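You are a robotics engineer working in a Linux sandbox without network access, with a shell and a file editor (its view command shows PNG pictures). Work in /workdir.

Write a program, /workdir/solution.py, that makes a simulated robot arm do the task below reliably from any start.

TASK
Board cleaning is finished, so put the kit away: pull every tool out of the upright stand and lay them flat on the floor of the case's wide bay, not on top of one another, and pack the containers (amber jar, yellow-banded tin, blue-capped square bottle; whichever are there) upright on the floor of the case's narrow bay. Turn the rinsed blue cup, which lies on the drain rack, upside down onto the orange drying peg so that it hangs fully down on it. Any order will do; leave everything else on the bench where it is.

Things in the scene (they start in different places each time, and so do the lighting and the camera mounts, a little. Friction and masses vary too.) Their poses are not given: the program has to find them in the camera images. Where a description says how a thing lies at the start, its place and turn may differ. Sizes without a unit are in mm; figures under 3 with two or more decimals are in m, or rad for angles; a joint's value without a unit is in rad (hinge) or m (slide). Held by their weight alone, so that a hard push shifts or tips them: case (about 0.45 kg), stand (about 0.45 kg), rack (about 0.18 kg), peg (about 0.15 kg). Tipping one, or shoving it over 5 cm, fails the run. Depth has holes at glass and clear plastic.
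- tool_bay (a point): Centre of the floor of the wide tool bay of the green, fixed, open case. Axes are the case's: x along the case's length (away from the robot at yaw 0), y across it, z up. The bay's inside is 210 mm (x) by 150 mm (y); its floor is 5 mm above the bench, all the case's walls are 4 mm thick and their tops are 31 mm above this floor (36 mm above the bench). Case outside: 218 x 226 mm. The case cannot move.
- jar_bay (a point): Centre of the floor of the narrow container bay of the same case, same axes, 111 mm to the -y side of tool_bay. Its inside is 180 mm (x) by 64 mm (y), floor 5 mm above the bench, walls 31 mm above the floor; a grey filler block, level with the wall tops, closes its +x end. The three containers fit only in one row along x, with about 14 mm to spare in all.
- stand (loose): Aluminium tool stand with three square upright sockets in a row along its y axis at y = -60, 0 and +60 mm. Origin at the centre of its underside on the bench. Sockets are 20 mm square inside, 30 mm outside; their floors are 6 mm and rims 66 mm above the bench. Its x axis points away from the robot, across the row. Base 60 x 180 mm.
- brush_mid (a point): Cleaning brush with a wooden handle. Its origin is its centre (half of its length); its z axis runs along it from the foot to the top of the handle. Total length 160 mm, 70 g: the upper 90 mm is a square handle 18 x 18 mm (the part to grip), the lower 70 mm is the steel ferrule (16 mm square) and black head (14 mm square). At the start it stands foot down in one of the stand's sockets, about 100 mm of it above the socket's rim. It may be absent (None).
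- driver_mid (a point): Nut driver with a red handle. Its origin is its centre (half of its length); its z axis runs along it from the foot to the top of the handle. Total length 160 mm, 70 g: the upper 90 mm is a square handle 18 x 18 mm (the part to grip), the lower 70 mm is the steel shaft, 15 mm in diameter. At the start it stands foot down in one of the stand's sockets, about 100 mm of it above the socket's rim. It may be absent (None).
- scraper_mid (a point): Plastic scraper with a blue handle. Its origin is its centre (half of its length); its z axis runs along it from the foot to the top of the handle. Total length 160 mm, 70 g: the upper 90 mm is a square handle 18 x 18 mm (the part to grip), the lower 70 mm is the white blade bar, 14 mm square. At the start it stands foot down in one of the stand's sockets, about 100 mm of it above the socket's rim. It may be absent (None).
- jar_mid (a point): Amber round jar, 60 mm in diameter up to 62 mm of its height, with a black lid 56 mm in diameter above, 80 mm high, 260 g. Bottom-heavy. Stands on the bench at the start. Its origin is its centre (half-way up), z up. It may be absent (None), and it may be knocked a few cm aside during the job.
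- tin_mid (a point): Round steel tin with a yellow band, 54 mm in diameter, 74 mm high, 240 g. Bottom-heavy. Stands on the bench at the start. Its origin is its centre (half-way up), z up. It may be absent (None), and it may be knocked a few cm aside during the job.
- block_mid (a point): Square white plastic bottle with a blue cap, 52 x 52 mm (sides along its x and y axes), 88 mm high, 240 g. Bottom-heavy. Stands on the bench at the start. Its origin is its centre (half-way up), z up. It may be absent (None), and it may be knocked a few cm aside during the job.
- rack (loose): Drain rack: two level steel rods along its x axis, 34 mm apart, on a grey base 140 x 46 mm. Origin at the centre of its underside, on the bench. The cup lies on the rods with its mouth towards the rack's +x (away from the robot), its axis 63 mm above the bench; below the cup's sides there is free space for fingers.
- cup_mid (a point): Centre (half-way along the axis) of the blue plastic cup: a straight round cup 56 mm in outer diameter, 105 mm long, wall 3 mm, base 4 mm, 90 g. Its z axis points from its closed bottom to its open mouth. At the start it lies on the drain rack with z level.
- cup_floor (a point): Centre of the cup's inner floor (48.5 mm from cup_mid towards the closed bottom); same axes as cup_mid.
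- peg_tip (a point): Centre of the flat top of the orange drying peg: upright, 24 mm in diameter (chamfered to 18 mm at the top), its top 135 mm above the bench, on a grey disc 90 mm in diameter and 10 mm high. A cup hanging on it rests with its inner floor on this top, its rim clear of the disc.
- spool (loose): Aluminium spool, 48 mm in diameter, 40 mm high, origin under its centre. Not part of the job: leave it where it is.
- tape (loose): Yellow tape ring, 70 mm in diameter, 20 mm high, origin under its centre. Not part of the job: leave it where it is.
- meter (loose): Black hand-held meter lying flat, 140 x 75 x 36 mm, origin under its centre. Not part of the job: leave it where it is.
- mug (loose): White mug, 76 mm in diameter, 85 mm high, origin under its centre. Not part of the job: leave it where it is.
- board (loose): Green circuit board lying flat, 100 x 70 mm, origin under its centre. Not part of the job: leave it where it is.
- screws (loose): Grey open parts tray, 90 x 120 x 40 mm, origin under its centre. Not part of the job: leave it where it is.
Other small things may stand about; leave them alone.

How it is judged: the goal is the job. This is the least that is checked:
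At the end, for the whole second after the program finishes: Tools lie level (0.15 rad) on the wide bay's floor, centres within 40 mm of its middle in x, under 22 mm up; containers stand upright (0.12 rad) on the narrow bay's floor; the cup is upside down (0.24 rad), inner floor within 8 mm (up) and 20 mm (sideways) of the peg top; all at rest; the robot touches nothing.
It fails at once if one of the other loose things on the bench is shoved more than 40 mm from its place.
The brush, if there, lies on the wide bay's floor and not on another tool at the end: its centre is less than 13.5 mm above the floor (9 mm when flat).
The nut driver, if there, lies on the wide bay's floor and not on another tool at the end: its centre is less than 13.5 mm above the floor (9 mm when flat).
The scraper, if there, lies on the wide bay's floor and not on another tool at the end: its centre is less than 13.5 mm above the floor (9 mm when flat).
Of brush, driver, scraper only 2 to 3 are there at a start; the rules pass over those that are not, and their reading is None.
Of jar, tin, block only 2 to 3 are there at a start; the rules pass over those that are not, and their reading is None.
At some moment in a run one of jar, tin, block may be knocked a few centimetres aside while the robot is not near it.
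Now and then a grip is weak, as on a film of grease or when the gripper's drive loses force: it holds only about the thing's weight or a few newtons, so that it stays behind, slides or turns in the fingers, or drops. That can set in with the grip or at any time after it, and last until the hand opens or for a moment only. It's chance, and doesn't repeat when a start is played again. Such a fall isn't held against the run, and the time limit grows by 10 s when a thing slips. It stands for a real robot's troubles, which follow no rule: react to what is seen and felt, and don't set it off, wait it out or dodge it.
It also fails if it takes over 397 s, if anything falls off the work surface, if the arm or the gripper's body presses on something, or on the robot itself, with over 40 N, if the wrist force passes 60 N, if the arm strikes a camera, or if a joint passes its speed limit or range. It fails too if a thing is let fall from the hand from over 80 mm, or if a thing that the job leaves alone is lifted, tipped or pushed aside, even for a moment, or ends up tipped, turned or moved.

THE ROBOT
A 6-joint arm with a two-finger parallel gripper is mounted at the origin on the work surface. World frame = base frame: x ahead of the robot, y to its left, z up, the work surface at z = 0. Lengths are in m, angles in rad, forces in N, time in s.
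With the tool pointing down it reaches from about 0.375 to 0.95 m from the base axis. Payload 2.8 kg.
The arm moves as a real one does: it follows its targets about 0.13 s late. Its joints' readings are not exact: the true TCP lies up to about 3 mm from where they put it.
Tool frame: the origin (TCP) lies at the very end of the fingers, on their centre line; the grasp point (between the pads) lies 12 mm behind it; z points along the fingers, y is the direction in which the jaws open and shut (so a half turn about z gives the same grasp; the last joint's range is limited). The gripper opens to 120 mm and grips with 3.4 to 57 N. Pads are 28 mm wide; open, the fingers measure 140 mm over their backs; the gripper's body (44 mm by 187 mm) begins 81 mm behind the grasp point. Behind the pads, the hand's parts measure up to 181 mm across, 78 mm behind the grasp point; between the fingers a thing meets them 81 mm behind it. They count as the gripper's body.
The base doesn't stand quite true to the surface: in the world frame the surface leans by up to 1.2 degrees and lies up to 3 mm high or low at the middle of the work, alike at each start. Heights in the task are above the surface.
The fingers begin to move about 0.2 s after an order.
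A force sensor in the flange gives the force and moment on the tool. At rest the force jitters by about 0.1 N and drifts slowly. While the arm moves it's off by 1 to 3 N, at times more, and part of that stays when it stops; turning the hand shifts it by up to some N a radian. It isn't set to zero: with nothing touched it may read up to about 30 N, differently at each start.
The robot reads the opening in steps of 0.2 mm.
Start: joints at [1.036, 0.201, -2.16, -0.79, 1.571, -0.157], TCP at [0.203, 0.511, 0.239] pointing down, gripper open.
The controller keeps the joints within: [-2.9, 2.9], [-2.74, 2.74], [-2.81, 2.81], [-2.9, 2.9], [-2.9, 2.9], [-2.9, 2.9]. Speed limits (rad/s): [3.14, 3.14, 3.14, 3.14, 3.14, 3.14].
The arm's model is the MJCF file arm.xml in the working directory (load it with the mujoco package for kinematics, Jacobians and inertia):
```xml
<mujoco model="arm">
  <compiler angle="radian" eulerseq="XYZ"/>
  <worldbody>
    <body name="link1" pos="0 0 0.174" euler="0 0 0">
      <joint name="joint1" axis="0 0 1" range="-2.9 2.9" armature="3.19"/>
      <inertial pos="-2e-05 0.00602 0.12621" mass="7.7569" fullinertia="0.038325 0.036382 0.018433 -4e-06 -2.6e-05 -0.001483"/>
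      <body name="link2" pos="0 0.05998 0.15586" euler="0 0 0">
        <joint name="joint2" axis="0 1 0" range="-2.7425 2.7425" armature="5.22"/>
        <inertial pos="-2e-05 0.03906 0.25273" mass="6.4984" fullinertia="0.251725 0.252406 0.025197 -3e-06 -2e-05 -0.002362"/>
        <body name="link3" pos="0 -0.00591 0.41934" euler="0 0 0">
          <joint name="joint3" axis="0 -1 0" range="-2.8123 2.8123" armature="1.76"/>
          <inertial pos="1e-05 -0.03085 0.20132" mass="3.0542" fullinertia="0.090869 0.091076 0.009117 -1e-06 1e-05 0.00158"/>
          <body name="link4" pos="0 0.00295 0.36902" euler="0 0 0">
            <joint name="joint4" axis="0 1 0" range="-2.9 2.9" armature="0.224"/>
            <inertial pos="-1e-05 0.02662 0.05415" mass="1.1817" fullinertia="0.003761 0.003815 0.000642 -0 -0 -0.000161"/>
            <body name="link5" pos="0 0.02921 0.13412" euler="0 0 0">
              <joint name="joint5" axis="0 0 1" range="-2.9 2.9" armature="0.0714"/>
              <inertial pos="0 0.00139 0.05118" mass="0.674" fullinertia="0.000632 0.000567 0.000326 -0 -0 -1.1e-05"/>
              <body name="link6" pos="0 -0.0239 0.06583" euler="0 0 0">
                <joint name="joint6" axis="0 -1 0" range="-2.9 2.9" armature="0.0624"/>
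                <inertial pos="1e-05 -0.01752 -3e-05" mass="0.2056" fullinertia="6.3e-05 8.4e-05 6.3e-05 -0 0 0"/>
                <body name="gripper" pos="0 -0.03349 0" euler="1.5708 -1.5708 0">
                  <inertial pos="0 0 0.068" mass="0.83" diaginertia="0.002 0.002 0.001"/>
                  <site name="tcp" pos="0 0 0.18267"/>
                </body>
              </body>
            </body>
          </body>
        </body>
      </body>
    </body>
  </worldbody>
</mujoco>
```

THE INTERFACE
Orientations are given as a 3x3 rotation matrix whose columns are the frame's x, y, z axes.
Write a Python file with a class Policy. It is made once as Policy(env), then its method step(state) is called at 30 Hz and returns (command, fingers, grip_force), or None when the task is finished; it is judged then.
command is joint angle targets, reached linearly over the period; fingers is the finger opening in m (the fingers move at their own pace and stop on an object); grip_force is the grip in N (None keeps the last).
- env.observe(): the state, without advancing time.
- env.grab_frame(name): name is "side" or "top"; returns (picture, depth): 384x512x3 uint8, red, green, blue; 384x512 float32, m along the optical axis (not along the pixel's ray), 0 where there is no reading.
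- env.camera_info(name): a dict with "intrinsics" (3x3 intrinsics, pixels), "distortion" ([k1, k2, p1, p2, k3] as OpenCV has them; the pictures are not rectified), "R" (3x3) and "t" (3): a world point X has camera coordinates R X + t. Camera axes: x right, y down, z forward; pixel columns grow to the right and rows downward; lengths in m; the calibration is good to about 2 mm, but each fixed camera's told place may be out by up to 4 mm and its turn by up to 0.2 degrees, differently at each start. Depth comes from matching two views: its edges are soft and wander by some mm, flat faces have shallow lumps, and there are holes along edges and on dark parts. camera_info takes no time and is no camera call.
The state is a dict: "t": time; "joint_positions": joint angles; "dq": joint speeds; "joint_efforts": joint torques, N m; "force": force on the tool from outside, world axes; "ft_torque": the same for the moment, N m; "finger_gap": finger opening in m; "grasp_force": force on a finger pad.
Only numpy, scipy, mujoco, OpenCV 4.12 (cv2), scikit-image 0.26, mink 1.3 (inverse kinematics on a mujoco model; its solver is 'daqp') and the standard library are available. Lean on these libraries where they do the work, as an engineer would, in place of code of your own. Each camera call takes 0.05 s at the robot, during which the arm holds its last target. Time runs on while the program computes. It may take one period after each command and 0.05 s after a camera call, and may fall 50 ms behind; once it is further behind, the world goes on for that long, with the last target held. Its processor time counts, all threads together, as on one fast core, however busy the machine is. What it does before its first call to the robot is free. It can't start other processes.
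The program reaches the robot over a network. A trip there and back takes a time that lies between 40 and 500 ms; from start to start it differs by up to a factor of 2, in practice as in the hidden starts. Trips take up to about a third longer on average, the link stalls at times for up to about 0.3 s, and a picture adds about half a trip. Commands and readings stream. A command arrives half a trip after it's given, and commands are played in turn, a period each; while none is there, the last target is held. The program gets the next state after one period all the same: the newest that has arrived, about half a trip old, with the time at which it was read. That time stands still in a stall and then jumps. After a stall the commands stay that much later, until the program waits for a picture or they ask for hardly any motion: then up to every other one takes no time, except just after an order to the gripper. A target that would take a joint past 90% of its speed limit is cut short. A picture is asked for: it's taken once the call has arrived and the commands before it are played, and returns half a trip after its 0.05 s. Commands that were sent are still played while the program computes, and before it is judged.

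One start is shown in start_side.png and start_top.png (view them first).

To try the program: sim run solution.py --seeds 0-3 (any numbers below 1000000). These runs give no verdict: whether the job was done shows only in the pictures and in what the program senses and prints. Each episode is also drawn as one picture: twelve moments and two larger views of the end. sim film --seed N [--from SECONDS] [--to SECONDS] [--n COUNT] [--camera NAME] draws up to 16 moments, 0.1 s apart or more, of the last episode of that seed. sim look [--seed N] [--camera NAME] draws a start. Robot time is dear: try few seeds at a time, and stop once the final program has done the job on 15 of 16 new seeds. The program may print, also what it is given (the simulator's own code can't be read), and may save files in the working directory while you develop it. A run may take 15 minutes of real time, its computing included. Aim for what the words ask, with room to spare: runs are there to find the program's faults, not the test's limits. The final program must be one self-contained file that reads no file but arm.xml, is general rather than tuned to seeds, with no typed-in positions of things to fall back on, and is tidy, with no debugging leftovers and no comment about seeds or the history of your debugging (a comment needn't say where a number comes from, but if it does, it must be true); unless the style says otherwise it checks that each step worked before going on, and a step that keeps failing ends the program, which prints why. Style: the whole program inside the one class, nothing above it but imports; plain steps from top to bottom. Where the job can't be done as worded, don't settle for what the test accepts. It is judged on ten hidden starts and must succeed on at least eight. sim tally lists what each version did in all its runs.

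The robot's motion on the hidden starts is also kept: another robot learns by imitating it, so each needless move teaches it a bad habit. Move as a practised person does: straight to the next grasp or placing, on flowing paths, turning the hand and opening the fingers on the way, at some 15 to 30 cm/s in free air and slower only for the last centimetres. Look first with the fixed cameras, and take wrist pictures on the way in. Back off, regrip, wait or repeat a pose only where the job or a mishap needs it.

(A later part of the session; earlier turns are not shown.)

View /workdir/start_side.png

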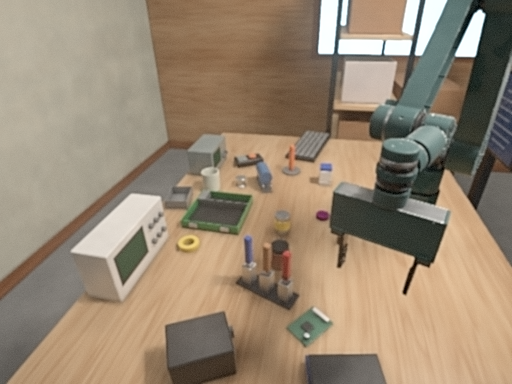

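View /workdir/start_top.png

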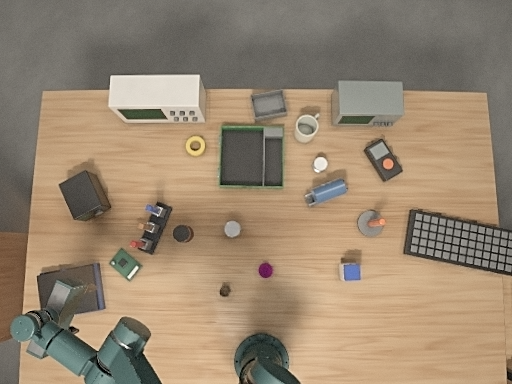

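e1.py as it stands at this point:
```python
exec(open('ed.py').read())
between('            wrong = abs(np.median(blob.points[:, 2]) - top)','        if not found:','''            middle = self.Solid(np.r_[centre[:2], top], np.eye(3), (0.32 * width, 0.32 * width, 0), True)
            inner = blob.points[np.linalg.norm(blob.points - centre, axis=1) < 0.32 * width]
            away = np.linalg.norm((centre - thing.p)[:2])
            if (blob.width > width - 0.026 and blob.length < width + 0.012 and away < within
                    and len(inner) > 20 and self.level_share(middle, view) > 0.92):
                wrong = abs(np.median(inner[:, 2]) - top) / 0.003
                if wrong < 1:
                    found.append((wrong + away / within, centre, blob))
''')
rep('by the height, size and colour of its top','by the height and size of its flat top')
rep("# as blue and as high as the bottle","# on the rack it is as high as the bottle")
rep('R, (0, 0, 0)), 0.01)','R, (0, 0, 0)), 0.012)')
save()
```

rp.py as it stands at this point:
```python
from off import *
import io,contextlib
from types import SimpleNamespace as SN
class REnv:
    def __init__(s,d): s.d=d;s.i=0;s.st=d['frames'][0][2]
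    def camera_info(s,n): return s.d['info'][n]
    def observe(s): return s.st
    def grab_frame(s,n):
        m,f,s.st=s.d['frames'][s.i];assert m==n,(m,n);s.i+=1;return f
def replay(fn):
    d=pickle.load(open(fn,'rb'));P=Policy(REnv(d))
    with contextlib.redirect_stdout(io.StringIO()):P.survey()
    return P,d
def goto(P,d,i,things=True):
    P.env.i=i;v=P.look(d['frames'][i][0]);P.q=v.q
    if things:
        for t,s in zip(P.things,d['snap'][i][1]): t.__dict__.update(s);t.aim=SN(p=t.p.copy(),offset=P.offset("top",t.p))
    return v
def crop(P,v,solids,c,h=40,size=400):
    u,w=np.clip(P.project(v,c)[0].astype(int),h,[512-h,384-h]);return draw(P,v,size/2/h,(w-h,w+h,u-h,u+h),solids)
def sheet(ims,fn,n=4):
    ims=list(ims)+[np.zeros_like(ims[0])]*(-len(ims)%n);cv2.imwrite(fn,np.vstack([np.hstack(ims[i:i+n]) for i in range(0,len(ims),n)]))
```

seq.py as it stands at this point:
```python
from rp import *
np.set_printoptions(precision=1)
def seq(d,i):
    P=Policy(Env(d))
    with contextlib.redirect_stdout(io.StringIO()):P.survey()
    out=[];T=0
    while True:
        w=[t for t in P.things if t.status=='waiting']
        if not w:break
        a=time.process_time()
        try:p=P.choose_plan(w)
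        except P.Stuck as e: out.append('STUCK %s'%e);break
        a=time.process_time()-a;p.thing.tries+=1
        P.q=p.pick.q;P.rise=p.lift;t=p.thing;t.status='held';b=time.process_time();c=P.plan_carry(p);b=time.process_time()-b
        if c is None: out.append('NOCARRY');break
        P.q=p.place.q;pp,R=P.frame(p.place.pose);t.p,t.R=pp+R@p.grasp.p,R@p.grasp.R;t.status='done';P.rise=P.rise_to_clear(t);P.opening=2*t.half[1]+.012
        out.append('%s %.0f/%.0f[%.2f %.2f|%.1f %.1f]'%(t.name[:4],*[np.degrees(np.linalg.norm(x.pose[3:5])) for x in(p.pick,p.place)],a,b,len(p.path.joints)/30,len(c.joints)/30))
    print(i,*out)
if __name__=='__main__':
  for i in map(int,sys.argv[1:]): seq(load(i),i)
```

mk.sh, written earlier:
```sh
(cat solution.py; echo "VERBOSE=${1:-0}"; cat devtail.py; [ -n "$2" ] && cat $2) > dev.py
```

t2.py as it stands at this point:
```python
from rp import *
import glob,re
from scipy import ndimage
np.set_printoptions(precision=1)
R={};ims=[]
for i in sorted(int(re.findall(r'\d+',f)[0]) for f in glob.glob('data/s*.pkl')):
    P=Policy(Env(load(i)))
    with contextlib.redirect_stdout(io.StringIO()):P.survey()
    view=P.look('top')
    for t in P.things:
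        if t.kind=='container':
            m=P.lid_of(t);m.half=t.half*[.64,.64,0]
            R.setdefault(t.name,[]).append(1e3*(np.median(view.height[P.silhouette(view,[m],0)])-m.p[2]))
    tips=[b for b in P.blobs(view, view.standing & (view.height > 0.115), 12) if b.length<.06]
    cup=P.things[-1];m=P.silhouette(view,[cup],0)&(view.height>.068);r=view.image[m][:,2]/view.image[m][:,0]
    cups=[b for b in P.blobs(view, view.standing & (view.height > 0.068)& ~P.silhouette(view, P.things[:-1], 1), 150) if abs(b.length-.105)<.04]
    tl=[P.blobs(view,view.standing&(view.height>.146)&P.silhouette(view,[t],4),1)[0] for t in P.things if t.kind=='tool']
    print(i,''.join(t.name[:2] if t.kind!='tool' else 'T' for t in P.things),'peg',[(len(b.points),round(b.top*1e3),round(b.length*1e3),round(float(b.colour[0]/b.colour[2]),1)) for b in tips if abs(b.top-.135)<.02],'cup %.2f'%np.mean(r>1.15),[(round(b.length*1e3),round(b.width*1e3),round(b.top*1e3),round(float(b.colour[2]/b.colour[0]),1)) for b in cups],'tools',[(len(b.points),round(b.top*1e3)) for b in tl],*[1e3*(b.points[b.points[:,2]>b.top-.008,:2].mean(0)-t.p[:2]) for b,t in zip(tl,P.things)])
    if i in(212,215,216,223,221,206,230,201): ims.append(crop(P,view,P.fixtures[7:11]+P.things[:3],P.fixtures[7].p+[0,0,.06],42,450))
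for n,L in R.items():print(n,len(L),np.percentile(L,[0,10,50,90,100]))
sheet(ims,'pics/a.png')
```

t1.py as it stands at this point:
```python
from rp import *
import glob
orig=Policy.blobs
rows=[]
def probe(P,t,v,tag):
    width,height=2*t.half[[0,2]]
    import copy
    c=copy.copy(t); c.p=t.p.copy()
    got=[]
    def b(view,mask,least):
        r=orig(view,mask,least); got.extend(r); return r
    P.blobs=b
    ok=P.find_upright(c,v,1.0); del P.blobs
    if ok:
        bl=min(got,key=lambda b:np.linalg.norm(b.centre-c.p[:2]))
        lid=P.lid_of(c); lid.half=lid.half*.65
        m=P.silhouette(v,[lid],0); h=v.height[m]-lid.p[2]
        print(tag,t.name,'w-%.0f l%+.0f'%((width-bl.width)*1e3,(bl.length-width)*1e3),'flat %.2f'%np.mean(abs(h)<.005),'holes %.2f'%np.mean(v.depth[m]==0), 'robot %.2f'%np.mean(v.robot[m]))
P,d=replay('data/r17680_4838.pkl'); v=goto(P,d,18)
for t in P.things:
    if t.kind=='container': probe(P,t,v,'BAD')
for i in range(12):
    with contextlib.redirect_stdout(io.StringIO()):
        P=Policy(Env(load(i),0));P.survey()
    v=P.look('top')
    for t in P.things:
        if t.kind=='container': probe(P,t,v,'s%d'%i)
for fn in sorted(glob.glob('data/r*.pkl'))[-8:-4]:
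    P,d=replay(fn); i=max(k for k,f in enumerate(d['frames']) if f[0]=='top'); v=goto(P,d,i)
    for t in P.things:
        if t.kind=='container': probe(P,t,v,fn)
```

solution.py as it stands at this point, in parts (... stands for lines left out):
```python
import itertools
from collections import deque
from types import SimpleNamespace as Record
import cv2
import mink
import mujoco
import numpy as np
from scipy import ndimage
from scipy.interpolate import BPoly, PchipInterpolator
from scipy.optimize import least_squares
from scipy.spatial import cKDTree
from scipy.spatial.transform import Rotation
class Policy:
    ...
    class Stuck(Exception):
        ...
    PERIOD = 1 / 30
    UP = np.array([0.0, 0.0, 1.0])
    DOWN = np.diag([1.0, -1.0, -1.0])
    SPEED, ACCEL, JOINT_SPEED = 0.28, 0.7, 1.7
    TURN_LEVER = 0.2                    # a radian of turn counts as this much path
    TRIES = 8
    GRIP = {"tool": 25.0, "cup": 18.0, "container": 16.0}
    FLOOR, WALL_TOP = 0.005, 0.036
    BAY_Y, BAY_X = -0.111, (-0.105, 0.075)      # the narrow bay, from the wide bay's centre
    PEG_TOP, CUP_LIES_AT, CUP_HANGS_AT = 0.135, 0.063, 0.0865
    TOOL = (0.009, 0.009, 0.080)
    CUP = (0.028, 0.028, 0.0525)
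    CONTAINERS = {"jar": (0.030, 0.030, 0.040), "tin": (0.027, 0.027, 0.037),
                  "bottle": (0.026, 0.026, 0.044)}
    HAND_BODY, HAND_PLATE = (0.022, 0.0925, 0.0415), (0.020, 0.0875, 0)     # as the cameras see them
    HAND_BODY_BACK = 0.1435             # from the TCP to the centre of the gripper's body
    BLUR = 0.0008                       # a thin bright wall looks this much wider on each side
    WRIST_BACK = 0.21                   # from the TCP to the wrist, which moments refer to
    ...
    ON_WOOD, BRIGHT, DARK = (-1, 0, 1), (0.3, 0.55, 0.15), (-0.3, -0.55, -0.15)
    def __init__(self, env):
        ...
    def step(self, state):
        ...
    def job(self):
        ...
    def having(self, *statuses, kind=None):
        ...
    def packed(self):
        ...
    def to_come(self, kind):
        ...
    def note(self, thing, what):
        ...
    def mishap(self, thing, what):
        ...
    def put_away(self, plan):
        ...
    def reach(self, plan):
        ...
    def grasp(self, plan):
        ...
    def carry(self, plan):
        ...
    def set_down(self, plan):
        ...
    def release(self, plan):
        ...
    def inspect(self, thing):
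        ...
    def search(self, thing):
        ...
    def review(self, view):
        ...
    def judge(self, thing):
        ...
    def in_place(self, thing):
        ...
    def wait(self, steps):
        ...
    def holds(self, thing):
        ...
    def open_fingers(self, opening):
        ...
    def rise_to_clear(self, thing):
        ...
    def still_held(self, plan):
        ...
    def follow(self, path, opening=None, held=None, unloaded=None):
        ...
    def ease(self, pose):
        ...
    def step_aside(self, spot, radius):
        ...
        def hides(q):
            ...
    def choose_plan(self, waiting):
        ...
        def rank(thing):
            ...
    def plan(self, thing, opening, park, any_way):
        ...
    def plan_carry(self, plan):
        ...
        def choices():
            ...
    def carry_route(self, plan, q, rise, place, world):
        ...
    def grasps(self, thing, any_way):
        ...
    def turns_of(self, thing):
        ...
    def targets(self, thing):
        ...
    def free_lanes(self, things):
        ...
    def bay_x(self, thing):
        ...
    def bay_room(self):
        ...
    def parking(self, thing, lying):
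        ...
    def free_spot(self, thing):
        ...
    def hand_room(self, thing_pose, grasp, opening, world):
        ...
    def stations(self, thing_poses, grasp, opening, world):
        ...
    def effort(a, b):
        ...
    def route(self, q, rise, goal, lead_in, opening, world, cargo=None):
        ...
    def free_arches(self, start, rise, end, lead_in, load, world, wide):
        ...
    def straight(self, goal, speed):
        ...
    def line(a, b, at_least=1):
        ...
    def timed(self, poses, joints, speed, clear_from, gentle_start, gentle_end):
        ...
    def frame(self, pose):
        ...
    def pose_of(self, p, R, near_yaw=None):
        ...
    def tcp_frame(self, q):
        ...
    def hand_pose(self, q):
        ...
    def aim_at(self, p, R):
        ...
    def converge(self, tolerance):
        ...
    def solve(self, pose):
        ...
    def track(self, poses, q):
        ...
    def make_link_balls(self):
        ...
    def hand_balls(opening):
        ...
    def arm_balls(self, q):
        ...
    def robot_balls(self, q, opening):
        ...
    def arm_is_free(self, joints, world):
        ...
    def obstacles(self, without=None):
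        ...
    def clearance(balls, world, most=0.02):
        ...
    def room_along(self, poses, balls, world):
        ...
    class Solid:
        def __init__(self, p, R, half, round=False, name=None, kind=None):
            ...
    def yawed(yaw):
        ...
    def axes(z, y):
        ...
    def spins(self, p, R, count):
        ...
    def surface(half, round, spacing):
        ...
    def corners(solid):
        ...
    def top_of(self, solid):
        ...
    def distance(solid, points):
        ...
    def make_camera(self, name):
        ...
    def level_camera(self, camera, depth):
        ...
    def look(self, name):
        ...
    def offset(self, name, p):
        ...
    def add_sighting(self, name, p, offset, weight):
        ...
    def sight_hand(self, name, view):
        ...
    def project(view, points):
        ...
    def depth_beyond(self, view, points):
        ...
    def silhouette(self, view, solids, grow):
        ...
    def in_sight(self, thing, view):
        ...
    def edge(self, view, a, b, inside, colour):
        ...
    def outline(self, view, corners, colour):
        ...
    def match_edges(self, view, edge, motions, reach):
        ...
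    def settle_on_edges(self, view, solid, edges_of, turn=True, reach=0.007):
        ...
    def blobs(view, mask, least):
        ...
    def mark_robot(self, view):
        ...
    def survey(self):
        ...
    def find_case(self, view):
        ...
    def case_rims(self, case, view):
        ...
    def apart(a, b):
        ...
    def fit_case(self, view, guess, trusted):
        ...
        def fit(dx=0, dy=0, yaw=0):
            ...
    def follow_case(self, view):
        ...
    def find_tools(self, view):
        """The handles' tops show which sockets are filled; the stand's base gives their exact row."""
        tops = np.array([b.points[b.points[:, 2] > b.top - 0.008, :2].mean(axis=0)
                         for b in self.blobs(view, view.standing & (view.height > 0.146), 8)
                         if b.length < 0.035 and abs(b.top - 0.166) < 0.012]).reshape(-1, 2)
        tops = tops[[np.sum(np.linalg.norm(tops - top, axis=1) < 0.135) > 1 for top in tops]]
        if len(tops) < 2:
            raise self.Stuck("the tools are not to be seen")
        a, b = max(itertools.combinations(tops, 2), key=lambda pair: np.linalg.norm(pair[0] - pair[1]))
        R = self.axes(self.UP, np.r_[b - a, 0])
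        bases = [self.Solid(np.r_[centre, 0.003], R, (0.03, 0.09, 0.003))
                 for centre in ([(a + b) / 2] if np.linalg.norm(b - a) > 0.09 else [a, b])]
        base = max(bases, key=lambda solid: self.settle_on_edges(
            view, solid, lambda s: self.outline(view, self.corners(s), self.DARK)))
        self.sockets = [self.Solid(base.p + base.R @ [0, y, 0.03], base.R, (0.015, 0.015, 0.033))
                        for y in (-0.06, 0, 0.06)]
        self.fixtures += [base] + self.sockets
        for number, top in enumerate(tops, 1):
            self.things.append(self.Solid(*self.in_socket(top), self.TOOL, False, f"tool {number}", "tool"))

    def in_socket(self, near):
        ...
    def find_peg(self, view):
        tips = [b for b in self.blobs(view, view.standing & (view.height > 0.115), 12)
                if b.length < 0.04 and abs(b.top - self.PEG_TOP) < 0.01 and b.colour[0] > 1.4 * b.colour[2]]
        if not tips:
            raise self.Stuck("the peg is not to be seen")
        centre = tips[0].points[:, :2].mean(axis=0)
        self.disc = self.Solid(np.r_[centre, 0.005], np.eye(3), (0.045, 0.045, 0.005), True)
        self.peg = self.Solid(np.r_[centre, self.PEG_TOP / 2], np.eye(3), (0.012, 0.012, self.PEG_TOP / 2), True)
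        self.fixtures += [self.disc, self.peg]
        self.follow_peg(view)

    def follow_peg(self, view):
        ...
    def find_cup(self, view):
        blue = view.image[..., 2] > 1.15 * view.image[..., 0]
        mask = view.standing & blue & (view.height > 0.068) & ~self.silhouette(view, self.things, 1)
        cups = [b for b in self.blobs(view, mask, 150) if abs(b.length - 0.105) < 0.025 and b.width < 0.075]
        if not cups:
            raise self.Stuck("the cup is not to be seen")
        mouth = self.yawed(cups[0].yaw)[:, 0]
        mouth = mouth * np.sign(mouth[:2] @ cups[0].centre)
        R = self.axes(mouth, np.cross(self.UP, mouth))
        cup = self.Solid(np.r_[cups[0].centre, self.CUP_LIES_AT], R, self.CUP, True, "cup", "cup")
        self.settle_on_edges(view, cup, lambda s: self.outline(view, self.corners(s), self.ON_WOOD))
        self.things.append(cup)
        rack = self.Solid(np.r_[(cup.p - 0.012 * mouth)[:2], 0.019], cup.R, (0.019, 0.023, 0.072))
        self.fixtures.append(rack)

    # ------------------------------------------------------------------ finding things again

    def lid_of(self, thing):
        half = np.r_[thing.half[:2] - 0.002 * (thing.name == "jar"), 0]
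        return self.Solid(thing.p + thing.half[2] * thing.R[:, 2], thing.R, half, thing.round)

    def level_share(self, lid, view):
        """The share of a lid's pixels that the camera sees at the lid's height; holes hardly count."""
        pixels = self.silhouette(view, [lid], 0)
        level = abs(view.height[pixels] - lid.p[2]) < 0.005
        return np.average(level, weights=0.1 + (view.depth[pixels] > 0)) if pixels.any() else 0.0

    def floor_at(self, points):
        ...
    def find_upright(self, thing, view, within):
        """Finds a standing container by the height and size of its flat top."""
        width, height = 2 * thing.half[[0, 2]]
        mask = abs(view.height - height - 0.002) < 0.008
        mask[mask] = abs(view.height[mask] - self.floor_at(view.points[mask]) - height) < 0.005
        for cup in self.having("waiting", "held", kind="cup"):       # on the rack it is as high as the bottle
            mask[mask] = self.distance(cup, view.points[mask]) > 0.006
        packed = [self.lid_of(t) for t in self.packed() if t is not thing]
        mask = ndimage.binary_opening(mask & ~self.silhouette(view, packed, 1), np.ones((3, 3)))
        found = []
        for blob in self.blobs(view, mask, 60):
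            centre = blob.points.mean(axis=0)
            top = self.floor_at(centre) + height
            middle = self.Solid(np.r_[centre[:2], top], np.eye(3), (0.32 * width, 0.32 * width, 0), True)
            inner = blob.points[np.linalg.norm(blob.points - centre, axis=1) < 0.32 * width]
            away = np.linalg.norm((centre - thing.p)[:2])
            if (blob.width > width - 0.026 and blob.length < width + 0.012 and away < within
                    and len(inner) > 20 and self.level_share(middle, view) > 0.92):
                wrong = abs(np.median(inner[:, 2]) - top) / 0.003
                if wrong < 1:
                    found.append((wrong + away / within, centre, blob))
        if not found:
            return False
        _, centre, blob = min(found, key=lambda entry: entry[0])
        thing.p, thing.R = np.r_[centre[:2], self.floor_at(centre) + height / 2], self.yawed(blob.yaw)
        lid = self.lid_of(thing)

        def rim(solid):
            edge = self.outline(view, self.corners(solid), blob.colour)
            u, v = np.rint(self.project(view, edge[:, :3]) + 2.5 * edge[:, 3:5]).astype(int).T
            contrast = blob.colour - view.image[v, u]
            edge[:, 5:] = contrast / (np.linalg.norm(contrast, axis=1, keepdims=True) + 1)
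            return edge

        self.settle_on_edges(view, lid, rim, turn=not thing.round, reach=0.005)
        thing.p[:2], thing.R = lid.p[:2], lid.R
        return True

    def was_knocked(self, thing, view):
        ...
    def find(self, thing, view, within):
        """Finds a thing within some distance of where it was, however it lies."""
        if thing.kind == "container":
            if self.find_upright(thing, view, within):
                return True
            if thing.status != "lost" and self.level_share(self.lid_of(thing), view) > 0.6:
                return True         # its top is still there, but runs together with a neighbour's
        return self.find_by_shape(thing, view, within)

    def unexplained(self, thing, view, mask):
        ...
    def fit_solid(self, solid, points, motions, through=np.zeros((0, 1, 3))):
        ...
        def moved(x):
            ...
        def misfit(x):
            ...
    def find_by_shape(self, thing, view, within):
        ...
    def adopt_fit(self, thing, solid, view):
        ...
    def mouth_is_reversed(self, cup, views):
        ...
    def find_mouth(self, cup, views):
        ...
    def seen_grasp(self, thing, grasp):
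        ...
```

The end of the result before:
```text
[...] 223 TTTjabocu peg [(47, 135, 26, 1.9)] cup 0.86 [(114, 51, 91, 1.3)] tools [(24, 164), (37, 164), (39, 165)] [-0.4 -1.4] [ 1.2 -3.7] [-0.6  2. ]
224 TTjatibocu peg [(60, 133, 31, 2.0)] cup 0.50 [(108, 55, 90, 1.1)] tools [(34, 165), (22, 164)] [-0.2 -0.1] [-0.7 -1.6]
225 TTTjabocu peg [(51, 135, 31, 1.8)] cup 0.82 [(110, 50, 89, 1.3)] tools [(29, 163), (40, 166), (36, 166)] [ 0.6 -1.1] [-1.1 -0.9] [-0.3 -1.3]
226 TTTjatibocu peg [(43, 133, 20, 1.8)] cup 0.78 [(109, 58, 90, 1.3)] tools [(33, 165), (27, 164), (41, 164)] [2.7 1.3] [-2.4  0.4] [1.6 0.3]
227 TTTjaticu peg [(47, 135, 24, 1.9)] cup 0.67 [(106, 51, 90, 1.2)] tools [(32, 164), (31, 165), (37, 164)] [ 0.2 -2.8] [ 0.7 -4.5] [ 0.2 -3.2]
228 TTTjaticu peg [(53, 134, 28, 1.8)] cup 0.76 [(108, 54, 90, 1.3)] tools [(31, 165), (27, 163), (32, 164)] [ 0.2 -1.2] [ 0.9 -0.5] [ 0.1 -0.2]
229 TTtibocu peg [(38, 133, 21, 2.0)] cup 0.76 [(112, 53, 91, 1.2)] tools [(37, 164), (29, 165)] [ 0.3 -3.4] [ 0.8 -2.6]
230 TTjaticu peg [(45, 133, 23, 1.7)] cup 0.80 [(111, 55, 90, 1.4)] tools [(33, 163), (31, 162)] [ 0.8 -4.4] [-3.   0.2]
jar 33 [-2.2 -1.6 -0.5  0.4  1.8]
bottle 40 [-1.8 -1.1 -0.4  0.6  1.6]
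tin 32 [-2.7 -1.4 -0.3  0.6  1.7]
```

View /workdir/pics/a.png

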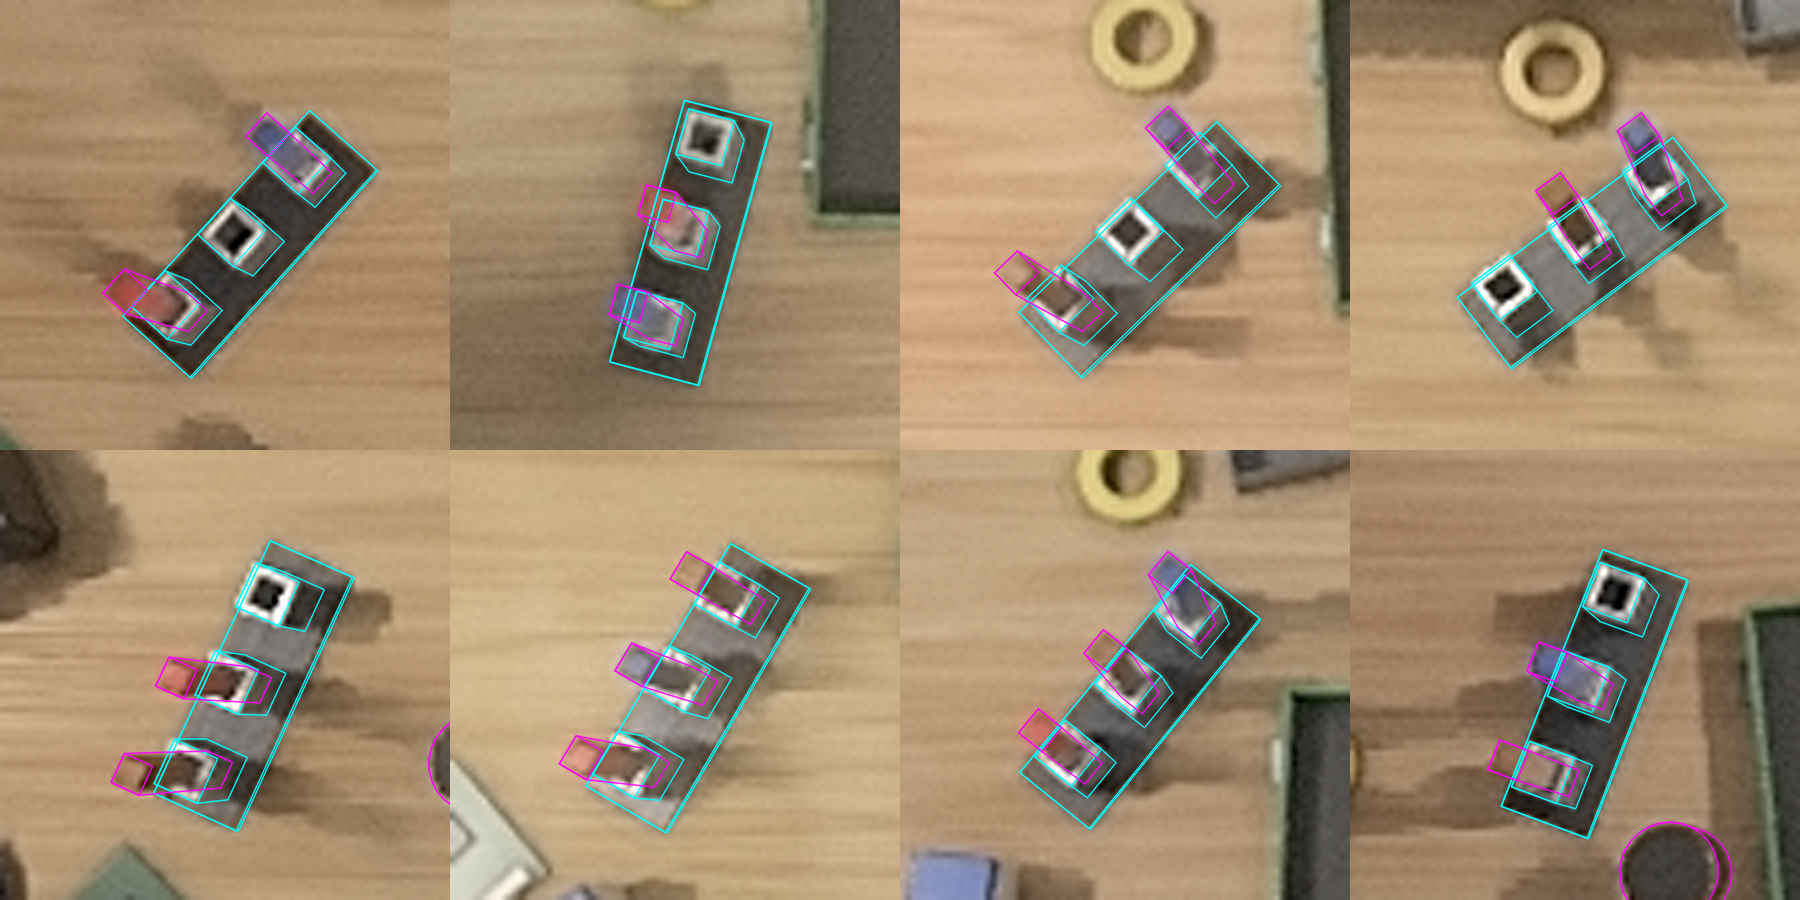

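```bash
cd /workdir && export OMP_NUM_THREADS=1 && cat > e1.py <<'E'
exec(open('ed.py').read())
between('''            centre = blob.points.mean(axis=0)
            top = self.floor_at''','        if not found:','''            centre = blob.points.mean(axis=0)
            inner = blob.points[np.linalg.norm(blob.points - centre, axis=1) < 0.32 * width]
            away = np.linalg.norm((centre - thing.p)[:2])
            if blob.width < width - 0.026 or blob.length > width + 0.012 or away > within or len(inner) < 20:
                continue
            centre[2] = np.median(inner[:, 2])
            middle = self.Solid(centre, np.eye(3), (0.32 * width, 0.32 * width, 0), True)
            wrong = {name: abs(centre[2] - self.floor_at(centre) - 2 * half[2])
                     for name, half in self.CONTAINERS.items()}
            if min(wrong, key=wrong.get) == thing.name and self.level_share(middle, view, 0.004) > 0.9:
                found.append((wrong[thing.name] / 0.003 + away / within, centre, blob))
''')
rep('def level_share(self, lid, view):','def level_share(self, lid, view, tolerance):')
rep('- lid.p[2]) < 0.005\n','- lid.p[2]) < tolerance\n')
rep('self.lid_of(thing), view) > 0.6','self.lid_of(thing), view, 0.005) > 0.6')
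between('        blue = view.image[..., 2] > 1.15','        mouth = mouth * np.sign','''        """The cup is the bluest patch of its size at the height of the rack."""
        mask = view.standing & (view.height > 0.068) & ~self.silhouette(view, self.things + [self.peg], 1)
        cups = [b for b in self.blobs(view, mask, 150)
                if abs(b.length - 0.11) < 0.025 and b.width < 0.075 and abs(b.top - 0.09) < 0.01]
        if not cups:
            raise self.Stuck("the cup is not to be seen")
        blob = max(cups, key=lambda b: b.colour[2] / b.colour[0])
        mouth = self.yawed(blob.yaw)[:, 0]
''')
rep('mouth[:2] @ cups[0].centre','mouth[:2] @ blob.centre')
rep('np.r_[cups[0].centre, self.CUP_LIES_AT]','np.r_[blob.centre, self.CUP_LIES_AT]')
rep('if b.length < 0.04 and abs(b.top - self.PEG_TOP) < 0.01 and b.colour[0] > 1.4 * b.colour[2]]','if b.length < 0.045 and abs(b.top - self.PEG_TOP) < 0.012]')
rep('centre = tips[0].points[:, :2].mean(axis=0)','centre = max(tips, key=lambda b: b.colour[0] / b.colour[2]).points[:, :2].mean(axis=0)')
rep('if b.length < 0.035 and abs(b.top - 0.166) < 0.012])','if b.length < 0.04 and abs(b.top - 0.164) < 0.012])')
save()
E
cp solution.py keep.py; python e1.py; cat > t2.py <<'E'
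from rp import *
import glob,re,keep
np.set_printoptions(precision=1)
for i in sorted(int(re.findall(r'\d+',f)[0]) for f in glob.glob('data/s*.pkl')):
    A,B=Policy(Env(load(i))),keep.Policy(Env(load(i)))
    with contextlib.redirect_stdout(io.StringIO()):A.survey();B.survey()
    same=[t.name for t in A.things]==[t.name for t in B.things]
    print(i,same,same and np.array([1e3*np.linalg.norm(a.p-b.p) for a,b in zip(A.things+[A.peg],B.things+[B.peg])]).max().round(1),'cupyaw %.1f'%np.degrees(np.linalg.norm(A.things[-1].R[:,2]-B.things[-1].R[:,2])),end='; ')
P,d=replay('data/r17680_4838.pkl'); v=goto(P,d,18)
t=[t for t in P.things if t.name=='bottle'][0];o=P.level_share
P.level_share=lambda *a:print(o(*a)) or o(*a)
print(P.find_upright(t,v,1))
E
python t2.py; python seq.py 102 $(seq 200 230) | cut -c1-260
```

```text
0 True 1.2 cupyaw 0.4; 1 True 0.7 cupyaw 0.8; 2 True 0.9 cupyaw 0.3; 3 True 0.6 cupyaw 0.7; 4 True 0.5 cupyaw 0.5; 5 True 0.5 cupyaw 0.5; 6 True 0.7 cupyaw 0.8; 7 True 0.7 cupyaw 0.4; 8 True 1.8 cupyaw 0.1; 9 True 1.3 cupyaw 0.2; 10 True 0.6 cupyaw 0.1; 11 True 1.6 cupyaw 1.9; 102 True 0.7 cupyaw 0.9; 200 True 0.1 cupyaw 0.7; 201 True 0.3 cupyaw 0.7; 202 True 0.3 cupyaw 0.9; 203 True 0.2 cupyaw 0.4; 204 True 2.1 cupyaw 1.8; 205 True 0.9 cupyaw 1.9; 206 True 1.6 cupyaw 1.0; 207 True 0.5 cupyaw 0.1; 208 True 1.1 cupyaw 0.4; 209 True 0.5 cupyaw 0.8; 210 True 0.4 cupyaw 0.4; 211 True 0.6 cupyaw 0.4; 212 True 1.0 cupyaw 1.7; 213 True 0.5 cupyaw 0.5; 214 True 0.3 cupyaw 0.4; 215 True 2.4 cupyaw 2.2; 216 True 0.5 cupyaw 0.8; 217 True 0.7 cupyaw 0.1; 218 True 0.7 cupyaw 0.2; 219 True 0.8 cupyaw 0.8; 220 True 1.1 cupyaw 0.2; 221 True 0.5 cupyaw 1.0; 222 True 1.3 cupyaw 1.1; 223 True 0.5 cupyaw 0.2; 224 True 0.3 cupyaw 0.4; 225 True 0.7 cupyaw 0.9; 226 True 0.5 cupyaw 0.3; 227 True 2.3 cupyaw 0.2; 228 True 0.5 cupyaw 1.4; 229 True 1.1 cupyaw 0.9; 230 True 0.2 cupyaw 3.0; 0.6451612903225807
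False
102 tool 55/35[0.11 0.03|2.7 3.6] tool 55/35[0.09 0.03|2.6 3.7] cup 33/57[0.09 0.04|2.6 3.3] bott 0/0[0.05 0.03|3.9 2.8] tin 0/0[0.06 0.03|3.1 3.0] jar 0/0[0.07 0.02|2.6 2.5]
200 tool 55/35[0.14 0.07|2.7 4.5] tool 55/35[0.10 0.03|3.2 3.6] tool 55/35[0.09 0.03|3.0 3.7] cup 33/57[0.09 0.03|3.0 3.4] bott 0/0[0.05 0.02|3.4 3.0] tin 0/0[0.05 0.02|2.9 2.7]
201 tool 55/35[0.15 0.07|2.5 4.4] tool 55/35[0.10 0.03|2.8 3.7] cup 33/57[0.10 0.03|3.1 3.3] bott 0/0[0.04 0.02|2.8 2.5] tin 0/0[0.07 0.04|3.5 3.5] jar 0/0[0.05 0.02|2.6 2.6]
202 tool 55/35[0.16 0.06|3.7 3.9] tool 55/35[0.10 0.03|3.2 3.7] tool 55/35[0.10 0.03|3.3 3.8] cup 33/57[0.14 0.03|2.9 3.1] tin 0/0[0.06 0.02|4.3 2.7] bott 0/0[0.04 0.02|3.3 3.3]
203 tool 55/35[0.12 0.04|3.3 3.6] tool 55/35[0.10 0.03|3.4 3.9] cup 33/57[0.12 0.04|3.2 3.3] bott 0/0[0.05 0.03|3.1 3.0] tin 0/0[0.08 0.05|3.4 3.4] jar 0/0[0.06 0.03|2.7 2.8]
204 tool 55/35[0.10 0.03|2.8 3.4] tool 55/35[0.10 0.03|3.1 3.6] tool 55/35[0.09 0.03|3.1 3.6] cup 33/57[0.10 0.03|3.0 3.1] tin 0/0[0.10 0.06|4.4 3.6] jar 0/0[0.06 0.03|2.8 2.8]
205 tool 55/35[0.14 0.07|2.5 4.4] tool 65/25[0.11 0.03|3.1 3.4] cup 33/57[0.14 0.04|3.0 3.5] bott 0/0[0.05 0.03|3.3 3.3] tin 0/0[0.07 0.04|3.4 3.4] jar 0/0[0.05 0.02|2.5 2.4]
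206 tool 65/25[0.13 0.06|2.7 3.8] tool 55/35[0.10 0.03|3.2 3.7] cup 33/57[0.14 0.04|3.2 3.1] bott 0/0[0.07 0.04|4.7 3.5] tin 0/0[0.08 0.04|3.7 3.7] jar 0/0[0.06 0.02|3.0 2.9]
207 tool 55/35[0.14 0.07|2.8 4.3] tool 55/35[0.10 0.03|2.7 3.5] tool 65/25[0.11 0.03|2.7 3.6] cup 33/57[0.15 0.04|3.0 3.3] bott 0/0[0.05 0.03|3.0 3.6] tin 0/0[0.09 0.05|3.7 3.7] jar 0/0[0.06 0.03|3.3 3.3]
208 tool 55/35[0.11 0.03|3.6 3.8] tool 55/35[0.10 0.03|3.2 3.8] tool 55/35[0.10 0.03|3.4 3.9] cup 33/57[0.14 0.03|2.9 3.3] bott 0/0[0.05 0.02|4.6 2.7] tin 0/0[0.06 0.03|3.6 3.5] jar 0/0[0.05 0.02|2.2 2.1]
209 tool 55/35[0.15 0.09|2.5 4.8] tool 55/35[0.12 0.04|3.1 3.9] tool 65/25[0.09 0.03|2.9 3.9] cup 33/57[0.09 0.03|2.8 3.2] bott 0/0[0.05 0.02|3.8 2.8] tin 0/0[0.06 0.03|3.6 3.5]
210 tool 65/25[0.13 0.07|2.5 4.3] tool 65/25[0.20 0.03|3.0 3.7] tool 65/25[0.09 0.03|3.3 3.7] cup 33/57[0.11 0.05|2.8 3.6] tin 0/0[0.06 0.03|3.0 3.6] bott 0/0[0.04 0.02|2.7 2.6]
211 tool 55/35[0.14 0.08|2.4 4.5] tool 55/35[0.10 0.03|2.9 3.7] tool 65/25[0.09 0.03|3.0 3.8] cup 33/57[0.10 0.03|3.3 3.2] bott 0/0[0.04 0.02|3.2 3.2] jar 0/0[0.05 0.02|2.5 2.4]
212 tool 55/35[0.15 0.08|2.8 4.1] tool 55/35[0.09 0.03|2.5 3.5] cup 33/57[0.09 0.04|3.3 3.7] bott 0/0[0.08 0.05|5.7 3.7] jar 0/0[0.06 0.02|3.1 2.9]
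213 tool 55/35[0.15 0.08|2.7 4.1] tool 55/35[0.11 0.03|2.6 3.5] cup 33/57[0.10 0.04|3.3 3.2] tin 0/0[0.06 0.03|2.8 3.3] bott 0/0[0.05 0.02|3.0 2.9]
214 tool 45/45[0.11 0.03|3.3 3.4] tool 45/45[0.08 0.03|3.0 3.5] cup 12/78[0.10 0.04|3.0 3.1] bott 0/0[0.06 0.03|3.4 2.7] tin 0/0[0.07 0.03|3.2 3.2] jar 0/0[0.10 0.06|2.9 3.1]
215 tool 55/35[0.11 0.03|3.4 3.6] tool 55/35[0.10 0.03|3.2 3.6] cup 33/57[0.15 0.04|3.1 3.3] bott 0/0[0.05 0.03|3.3 2.9] jar 0/0[0.07 0.03|3.4 3.4]
216 tool 55/35[0.17 0.10|2.5 4.9] tool 55/35[0.15 0.04|4.8 4.5] cup 33/57[0.13 0.04|2.9 3.5] bott 0/0[0.05 0.03|3.2 3.3] tin 0/0[0.06 0.02|3.0 2.9] jar 0/0[0.07 0.03|3.2 3.1]
217 tool 55/35[0.15 0.08|2.5 4.5] tool 55/35[0.14 0.04|4.2 4.1] cup 21/69[0.08 0.04|2.8 3.1] tin 0/0[0.06 0.02|3.1 2.8] bott 0/0[0.07 0.05|3.5 3.5] jar 0/0[0.06 0.02|2.9 2.8]
218 tool 55/35[0.12 0.04|3.1 3.5] tool 65/25[0.11 0.03|2.6 3.6] cup 33/57[0.11 0.04|2.6 3.4] bott 0/0[0.06 0.04|2.8 3.8] jar 0/0[0.06 0.03|2.6 2.6]
219 tool 55/35[0.16 0.07|2.9 4.3] tool 55/35[0.10 0.03|2.8 3.7] cup 33/57[0.11 0.04|3.0 3.3] bott 0/0[0.05 0.03|3.6 3.3] tin 0/0[0.06 0.03|3.6 3.4]
220 tool 55/35[0.12 0.04|3.4 4.1] tool 65/25[0.11 0.04|3.6 4.1] tool 55/35[0.10 0.03|3.6 4.2] cup 33/57[0.14 0.04|2.7 3.3] bott 0/0[0.05 0.03|3.3 3.0] jar 0/0[0.07 0.03|3.1 3.1]
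221 tool 55/35[0.14 0.07|2.5 4.3] tool 55/35[0.10 0.03|2.8 3.7] tool 65/25[0.09 0.03|2.8 3.5] cup 33/57[0.19 0.04|2.9 3.3] bott 0/0[0.07 0.04|5.6 3.5] jar 0/0[0.05 0.02|2.5 2.3]
222 tool 55/35[0.18 0.08|2.8 4.0] tool 65/25[0.09 0.03|2.6 3.6] tool 55/35[0.08 0.03|2.7 3.7] cup 33/57[0.14 0.04|3.0 3.3] bott 0/0[0.05 0.03|4.9 2.9] tin 0/0[0.06 0.03|3.3 3.3] jar 0/0[0.07 0.02|2.3 2.3]
223 tool 55/35[0.14 0.05|3.1 3.4] tool 55/35[0.15 0.03|3.1 3.4] tool 55/35[0.13 0.04|3.0 3.5] cup 33/57[0.14 0.06|3.1 3.2] bott 0/0[0.08 0.04|4.7 3.0] jar 0/0[0.10 0.05|3.3 3.3]
224 tool 65/25[0.15 0.08|2.3 4.4] tool 55/35[0.11 0.03|3.5 4.1] cup 33/57[0.15 0.04|2.7 3.2] bott 0/0[0.05 0.03|4.5 3.0] tin 0/0[0.07 0.03|3.3 3.2] jar 0/0[0.06 0.02|2.7 2.5]
225 tool 55/35[0.17 0.09|2.4 4.5] tool 55/35[0.12 0.03|3.0 3.8] tool 65/25[0.09 0.03|3.0 3.7] cup 33/57[0.15 0.04|2.7 3.4] bott 0/0[0.05 0.03|3.2 3.4] jar 0/0[0.05 0.02|2.7 2.5]
226 tool 55/35[0.13 0.07|2.2 4.0] tool 55/35[0.11 0.03|3.2 3.7] tool 55/35[0.09 0.03|3.3 3.8] cup 33/57[0.10 0.04|3.3 3.4] bott 0/0[0.05 0.03|3.4 3.3] tin 0/0[0.07 0.04|3.2 3.2] jar 0/0[0.06 0.02|3.0 2.9]
227 tool 55/35[0.14 0.08|2.7 4.7] tool 55/35[0.11 0.04|3.4 4.0] tool 55/35[0.12 0.05|3.4 4.1] cup 33/57[0.21 0.04|3.0 3.4] tin 0/0[0.09 0.04|5.5 3.6] jar 0/0[0.06 0.03|3.0 2.9]
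228 tool 65/25[0.13 0.06|2.4 3.9] tool 65/25[0.10 0.03|3.1 3.6] tool 55/35[0.09 0.03|3.1 3.6] cup 33/57[0.09 0.04|3.1 3.4] tin 0/0[0.08 0.04|4.4 3.4] jar 0/0[0.05 0.02|2.6 2.7]
229 tool 55/35[0.13 0.06|2.3 4.4] tool 55/35[0.13 0.03|4.4 4.1] cup 33/57[0.14 0.04|2.8 3.6] tin 0/0[0.06 0.02|3.7 2.8] bott 0/0[0.05 0.03|3.7 3.5]
230 tool 55/35[0.10 0.04|2.7 3.4] tool 55/35[0.10 0.03|3.0 3.6] cup 33/57[0.14 0.03|3.1 3.3] tin 0/0[0.08 0.04|5.7 3.4] jar 0/0[0.06 0.03|2.5 2.6]
```

```bash
cd /workdir && sh mk.sh 1; sim run dev.py --seeds 100-102,221 > o.txt; grep -v ' look ' o.txt | cut -c1-170
```

```text
seed 100: ran (58.25 s, 1.38 s of it while the program computed)
  peaks (forces smoothed over 0.04 s; joint_speed as a share of its limit): {'wrist_N': 3.67, 'joint_speed': 0.5}
  printed:
    Found: tool 1, tool 2, jar, bottle, cup
      0.5 PLAN tool 2 0.15s tilt 55/35 [ 0.8  0.8 -1.6  0.1  1.  -0.5] [ 0.2  1.2 -2.  -2.2  1.4  0.2] 
     11.4 PLAN tool 1 0.11s tilt 55/35 [ 0.1  1.  -2.3 -2.   2.5  1.9] [ 0.1  1.2 -2.  -2.3  1.4  0.2] 
     15.2    find 6 tool 2 placed True d [ 2.1 -1.1 -0.5] p [657.3 159.9  14. ] axis [-99.4  10.7   0. ]
     21.1 PLAN cup 0.15s tilt 33/57 [-0.3  1.1 -2.4 -2.4  1.3  0.4] [-0.8  1.1 -2.1 -1.9  2.5  1.9] 
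     24.5    find 9 bottle waiting True d [32.  16.4  0. ] p [487.8 249.8  44. ] axis [  0.   0. 100.]
     24.5    find 9 tool 1 placed True d [ 3.9 -1.5 -0.5] p [654.4 117.5  14. ] axis [-99.4  10.9   0. ]
     31.1 PLAN bottle 0.05s tilt 0/0 [ 0.3  0.7 -2.2 -1.3  1.6 -0.2] [-0.1  0.8 -1.9 -1.1  1.6  0. ] 
     37.9    find 14 cup placed True d [ 2.6 -0.  -1.1] p [ 587.8 -255.4   86.4] axis [ -1.7  -3.4 -99.9]
    38.1 s, bottle: weak grip (10 N), gripping again
     44.2 PLAN jar 0.06s tilt 0/0 [ 0.5  0.6 -2.6 -1.6  1.6  0.1] [-0.1  0.7 -2.1 -1.2  1.6  0. ] 
     49.4    find 17 bottle placed True d [-2.2 -0.8  0. ] p [657.8   6.2  49. ] axis [  0.   0. 100.]
     56.8    find 19 jar placed True d [1.9 2.6 0. ] p [591.6  17.1  45. ] axis [  0.   0. 100.]
    Everything is put away.
     56.8 END [('tool 1', 'done'), ('tool 2', 'done'), ('jar', 'done'), ('bottle', 'done'), ('cup', 'done')]
    /workdir/data/r19721_13085.pkl
seed 101: ran (57.68 s, 1.55 s of it while the program computed)
  peaks (forces smoothed over 0.04 s; joint_speed as a share of its limit): {'wrist_N': 4.04, 'joint_speed': 0.54}
  printed:
    Found: tool 1, tool 2, jar, bottle, cup
      0.6 PLAN tool 2 0.19s tilt 55/35 [ 0.6  0.9 -1.9 -1.2  0.6 -1.6] [-0.1  1.2 -2.  -2.2  1.6 -0.1] 
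     12.5 PLAN tool 1 0.11s tilt 55/35 [ 0.1  1.3 -2.  -2.6  2.  -0.3] [-0.1  1.  -1.2 -0.   1.5 -0.1] 
     15.8    find 6 tool 2 placed True d [ 4.8 -1.3 -0.5] p [687.9  37.4  14. ] axis [-100.   -3.    0.]
     21.6 PLAN cup 0.10s tilt 33/57 [-0.4  1.2 -2.5 -2.7  1.4  0.2] [-0.5  1.2 -1.9 -2.2  0.7 -2.3] 
     25.5    find 9 tool 1 placed True d [-2.1 -2.3 -0.5] p [682.   -5.7  14. ] axis [99.9  4.5  0. ]
     32.6 PLAN bottle 0.04s tilt 0/0 [-1.   0.6 -2.4 -1.4  1.6 -1.7] [-0.3  0.8 -1.7 -1.   1.6 -0.3] 
     37.6    find 14 jar waiting True d [-39.3 -17.1   0. ] p [478.8 202.   40. ] axis [  0.   0. 100.]
     37.6    find 14 cup placed True d [ 0.6 -3.7 -6.1] p [ 531.7 -377.5   81.4] axis [   0.5   -2.  -100. ]
     43.4 PLAN jar 0.10s tilt 0/0 [ 0.2  0.7 -2.3 -1.4  1.6 -0.4] [-0.3  0.8 -1.9 -1.1  1.6 -0.3] 
     48.6    find 17 bottle placed True d [-1.6 -0.4  0. ] p [ 706.7 -114.3   49. ] axis [  0.   0. 100.]
     56.2    find 19 jar placed True d [ 3.6 -0.4 -0. ] p [ 641.3 -115.8   45. ] axis [  0.   0. 100.]
    Everything is put away.
     56.2 END [('tool 1', 'done'), ('tool 2', 'done'), ('jar', 'done'), ('bottle', 'done'), ('cup', 'done')]
    /workdir/data/r19716_13088.pkl
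seed 102: ran (65.04 s, 1.75 s of it while the program computed)
  peaks (forces smoothed over 0.04 s; joint_speed as a share of its limit): {'wrist_N': 4.12, 'joint_speed': 0.55}
  printed:
    Found: tool 1, tool 2, jar, tin, bottle, cup
      0.5 PLAN tool 2 0.10s tilt 55/35 [ 0.8  1.2 -1.9 -2.1  0.8  0.8] [ 0.1  1.  -1.3 -0.1  1.6  0.1] 
     11.1 PLAN tool 1 0.10s tilt 55/35 [ 0.3  1.1 -0.8  0.5  2.   0.4] [ 0.1  1.2 -2.1 -2.3  1.5  0.1] 
     14.4    find 6 tool 2 placed True d [-5.2 -1.1 -0.5] p [629.8 154.3  14. ] axis [99.9 -4.   0. ]
     20.2 PLAN cup 0.09s tilt 33/57 [-0.3  1.1 -2.3 -2.5  1.5  0. ] [-0.5  0.9 -2.1 -1.5  0.6 -1.6] 
     23.3    find 9 tin waiting True d [30.3 30.5  0. ] p [476.  368.2  37. ] axis [  0.   0. 100.]
     23.3    find 9 tool 1 placed True d [ 1.8  1.7 -0.5] p [634.9 114.8  14. ] axis [-99.4  11.    0. ]
     30.0 PLAN bottle 0.04s tilt 0/0 [ 0.2  0.6 -2.6 -1.6  1.6 -0.1] [-0.1  0.8 -1.9 -1.1  1.6 -0.1] 
     35.9    find 14 cup placed True d [ 1.7 -2.5 -4.7] p [ 437.9 -373.7   82.8] axis [ -0.9  -5.8 -99.8]
     41.2 PLAN tin 0.06s tilt 0/0 [ 0.5  0.7 -2.1 -1.2  1.6 -0.3] [-0.1  0.7 -2.  -1.2  1.6 -0.1] 
     46.4    find 17 bottle placed True d [ 2.2 -2.7 -0. ] p [674.1  -2.6  49. ] axis [  0.   0. 100.]
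     51.9 PLAN jar 0.05s tilt 0/0 [-0.6  0.7 -2.4 -1.4  1.6 -0.1] [-0.1  0.7 -2.2 -1.3  1.6 -0.1] 
     56.5    find 20 tin placed True d [ 1.1  0.1 -0. ] p [619.4   2.9  42. ] axis [  0.   0. 100.]
     63.6    find 22 jar placed True d [ 4.8 -2.9 -0. ] p [563.9   2.5  45. ] axis [  0.   0. 100.]
    Everything is put away.
     63.6 END [('tool 1', 'done'), ('tool 2', 'done'), ('jar', 'done'), ('tin', 'done'), ('bottle', 'done'), ('cup', 'done')]
    /workdir/data/r19721_13087.pkl
seed 221: ran (66.53 s, 1.86 s of it while the program computed)
  peaks (forces smoothed over 0.04 s; joint_speed as a share of its limit): {'wrist_N': 5.06, 'joint_speed': 0.54}
  printed:
    Found: tool 1, tool 2, tool 3, jar, bottle, cup
      0.4 PLAN tool 3 0.14s tilt 55/35 [ 0.9  1.  -2.3 -1.9  0.6 -1.8] [ 0.1  1.2 -2.2 -2.4  1.5  0. ] 
     11.7 PLAN tool 1 0.10s tilt 55/35 [ 0.1  1.3 -2.3 -2.6  2.3 -0.7] [-0.   0.9 -1.5 -0.2  1.5 -0.1] 
    15.0 s, case: has been shifted
     15.0    find 6 bottle waiting True d [-7.7 -3.4  0. ] p [286.3 366.5  44. ] axis [  0.   0. 100.]
     20.8 PLAN tool 2 0.09s tilt 65/25 [ 0.2  0.8 -1.5  0.3  2.2  0.3] [ 0.   1.1 -2.2 -2.2  1.6 -0. ] 
     29.8    find 11 bottle waiting True d [6.9 5.1 0. ] p [292.7 371.8  44. ] axis [  0.   0. 100.]
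     29.8 PLAN cup 0.14s tilt 33/57 [-0.3  1.1 -2.3 -2.3  1.3  0.5] [-1.   1.  -1.9 -1.3  2.6  1.6] 
    33.2 s, case: has been shifted
     33.2    find 12 tool 1 placed True d [-3.9 -2.8 -0.5] p [598.5  58.1  14. ] axis [99.9  4.3  0. ]
     33.2    find 12 tool 2 placed True d [ 8.  -2.2 -0.5] p [608.  101.3  14. ] axis [-99.9  -5.3   0. ]
     33.2    find 12 tool 3 placed True d [ 4.2 -1.1 -0.5] p [601.9 144.1  14. ] axis [-99.5  -9.5   0. ]
     39.8    find 15 bottle waiting True d [-6.9 -4.9  0. ] p [286.2 366.5  44. ] axis [  0.   0. 100.]
     39.8 PLAN bottle 0.08s tilt 0/0 [ 0.7  0.6 -2.5 -1.5  1.6  0.1] [-0.1  0.7 -2.  -1.1  1.6 -0.2] 
     47.5    find 17 cup placed True d [ 1.  -2.1 -5.1] p [ 573.4 -406.    82.4] axis [   2.2   -0.6 -100. ]
     53.6 PLAN jar 0.09s tilt 0/0 [ 0.1  0.6 -2.5 -1.6  1.6 -0.3] [-0.2  0.7 -2.2 -1.3  1.6 -0.2] 
     58.1    find 20 bottle placed True d [ 2.6  2.4 -0. ] p [630.3  -4.1  49. ] axis [  0.   0. 100.]
     65.0    find 22 jar placed True d [ 3.2 -1.6 -0. ] p [563.3 -11.7  45. ] axis [  0.   0. 100.]
    Everything is put away.
     65.0 END [('tool 1', 'done'), ('tool 2', 'done'), ('tool 3', 'done'), ('jar', 'done'), ('bottle', 'done'), ('cup', 'done')]
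    /workdir/data/r19726_13089.pkl
seed 100 drawn, picture: /workdir/pics/film_86_100.png
seed 101 drawn, picture: /workdir/pics/film_86_101.png
seed 102 drawn, picture: /workdir/pics/film_86_102.png
seed 221 drawn, picture: /workdir/pics/film_86_221.png
4 run
```

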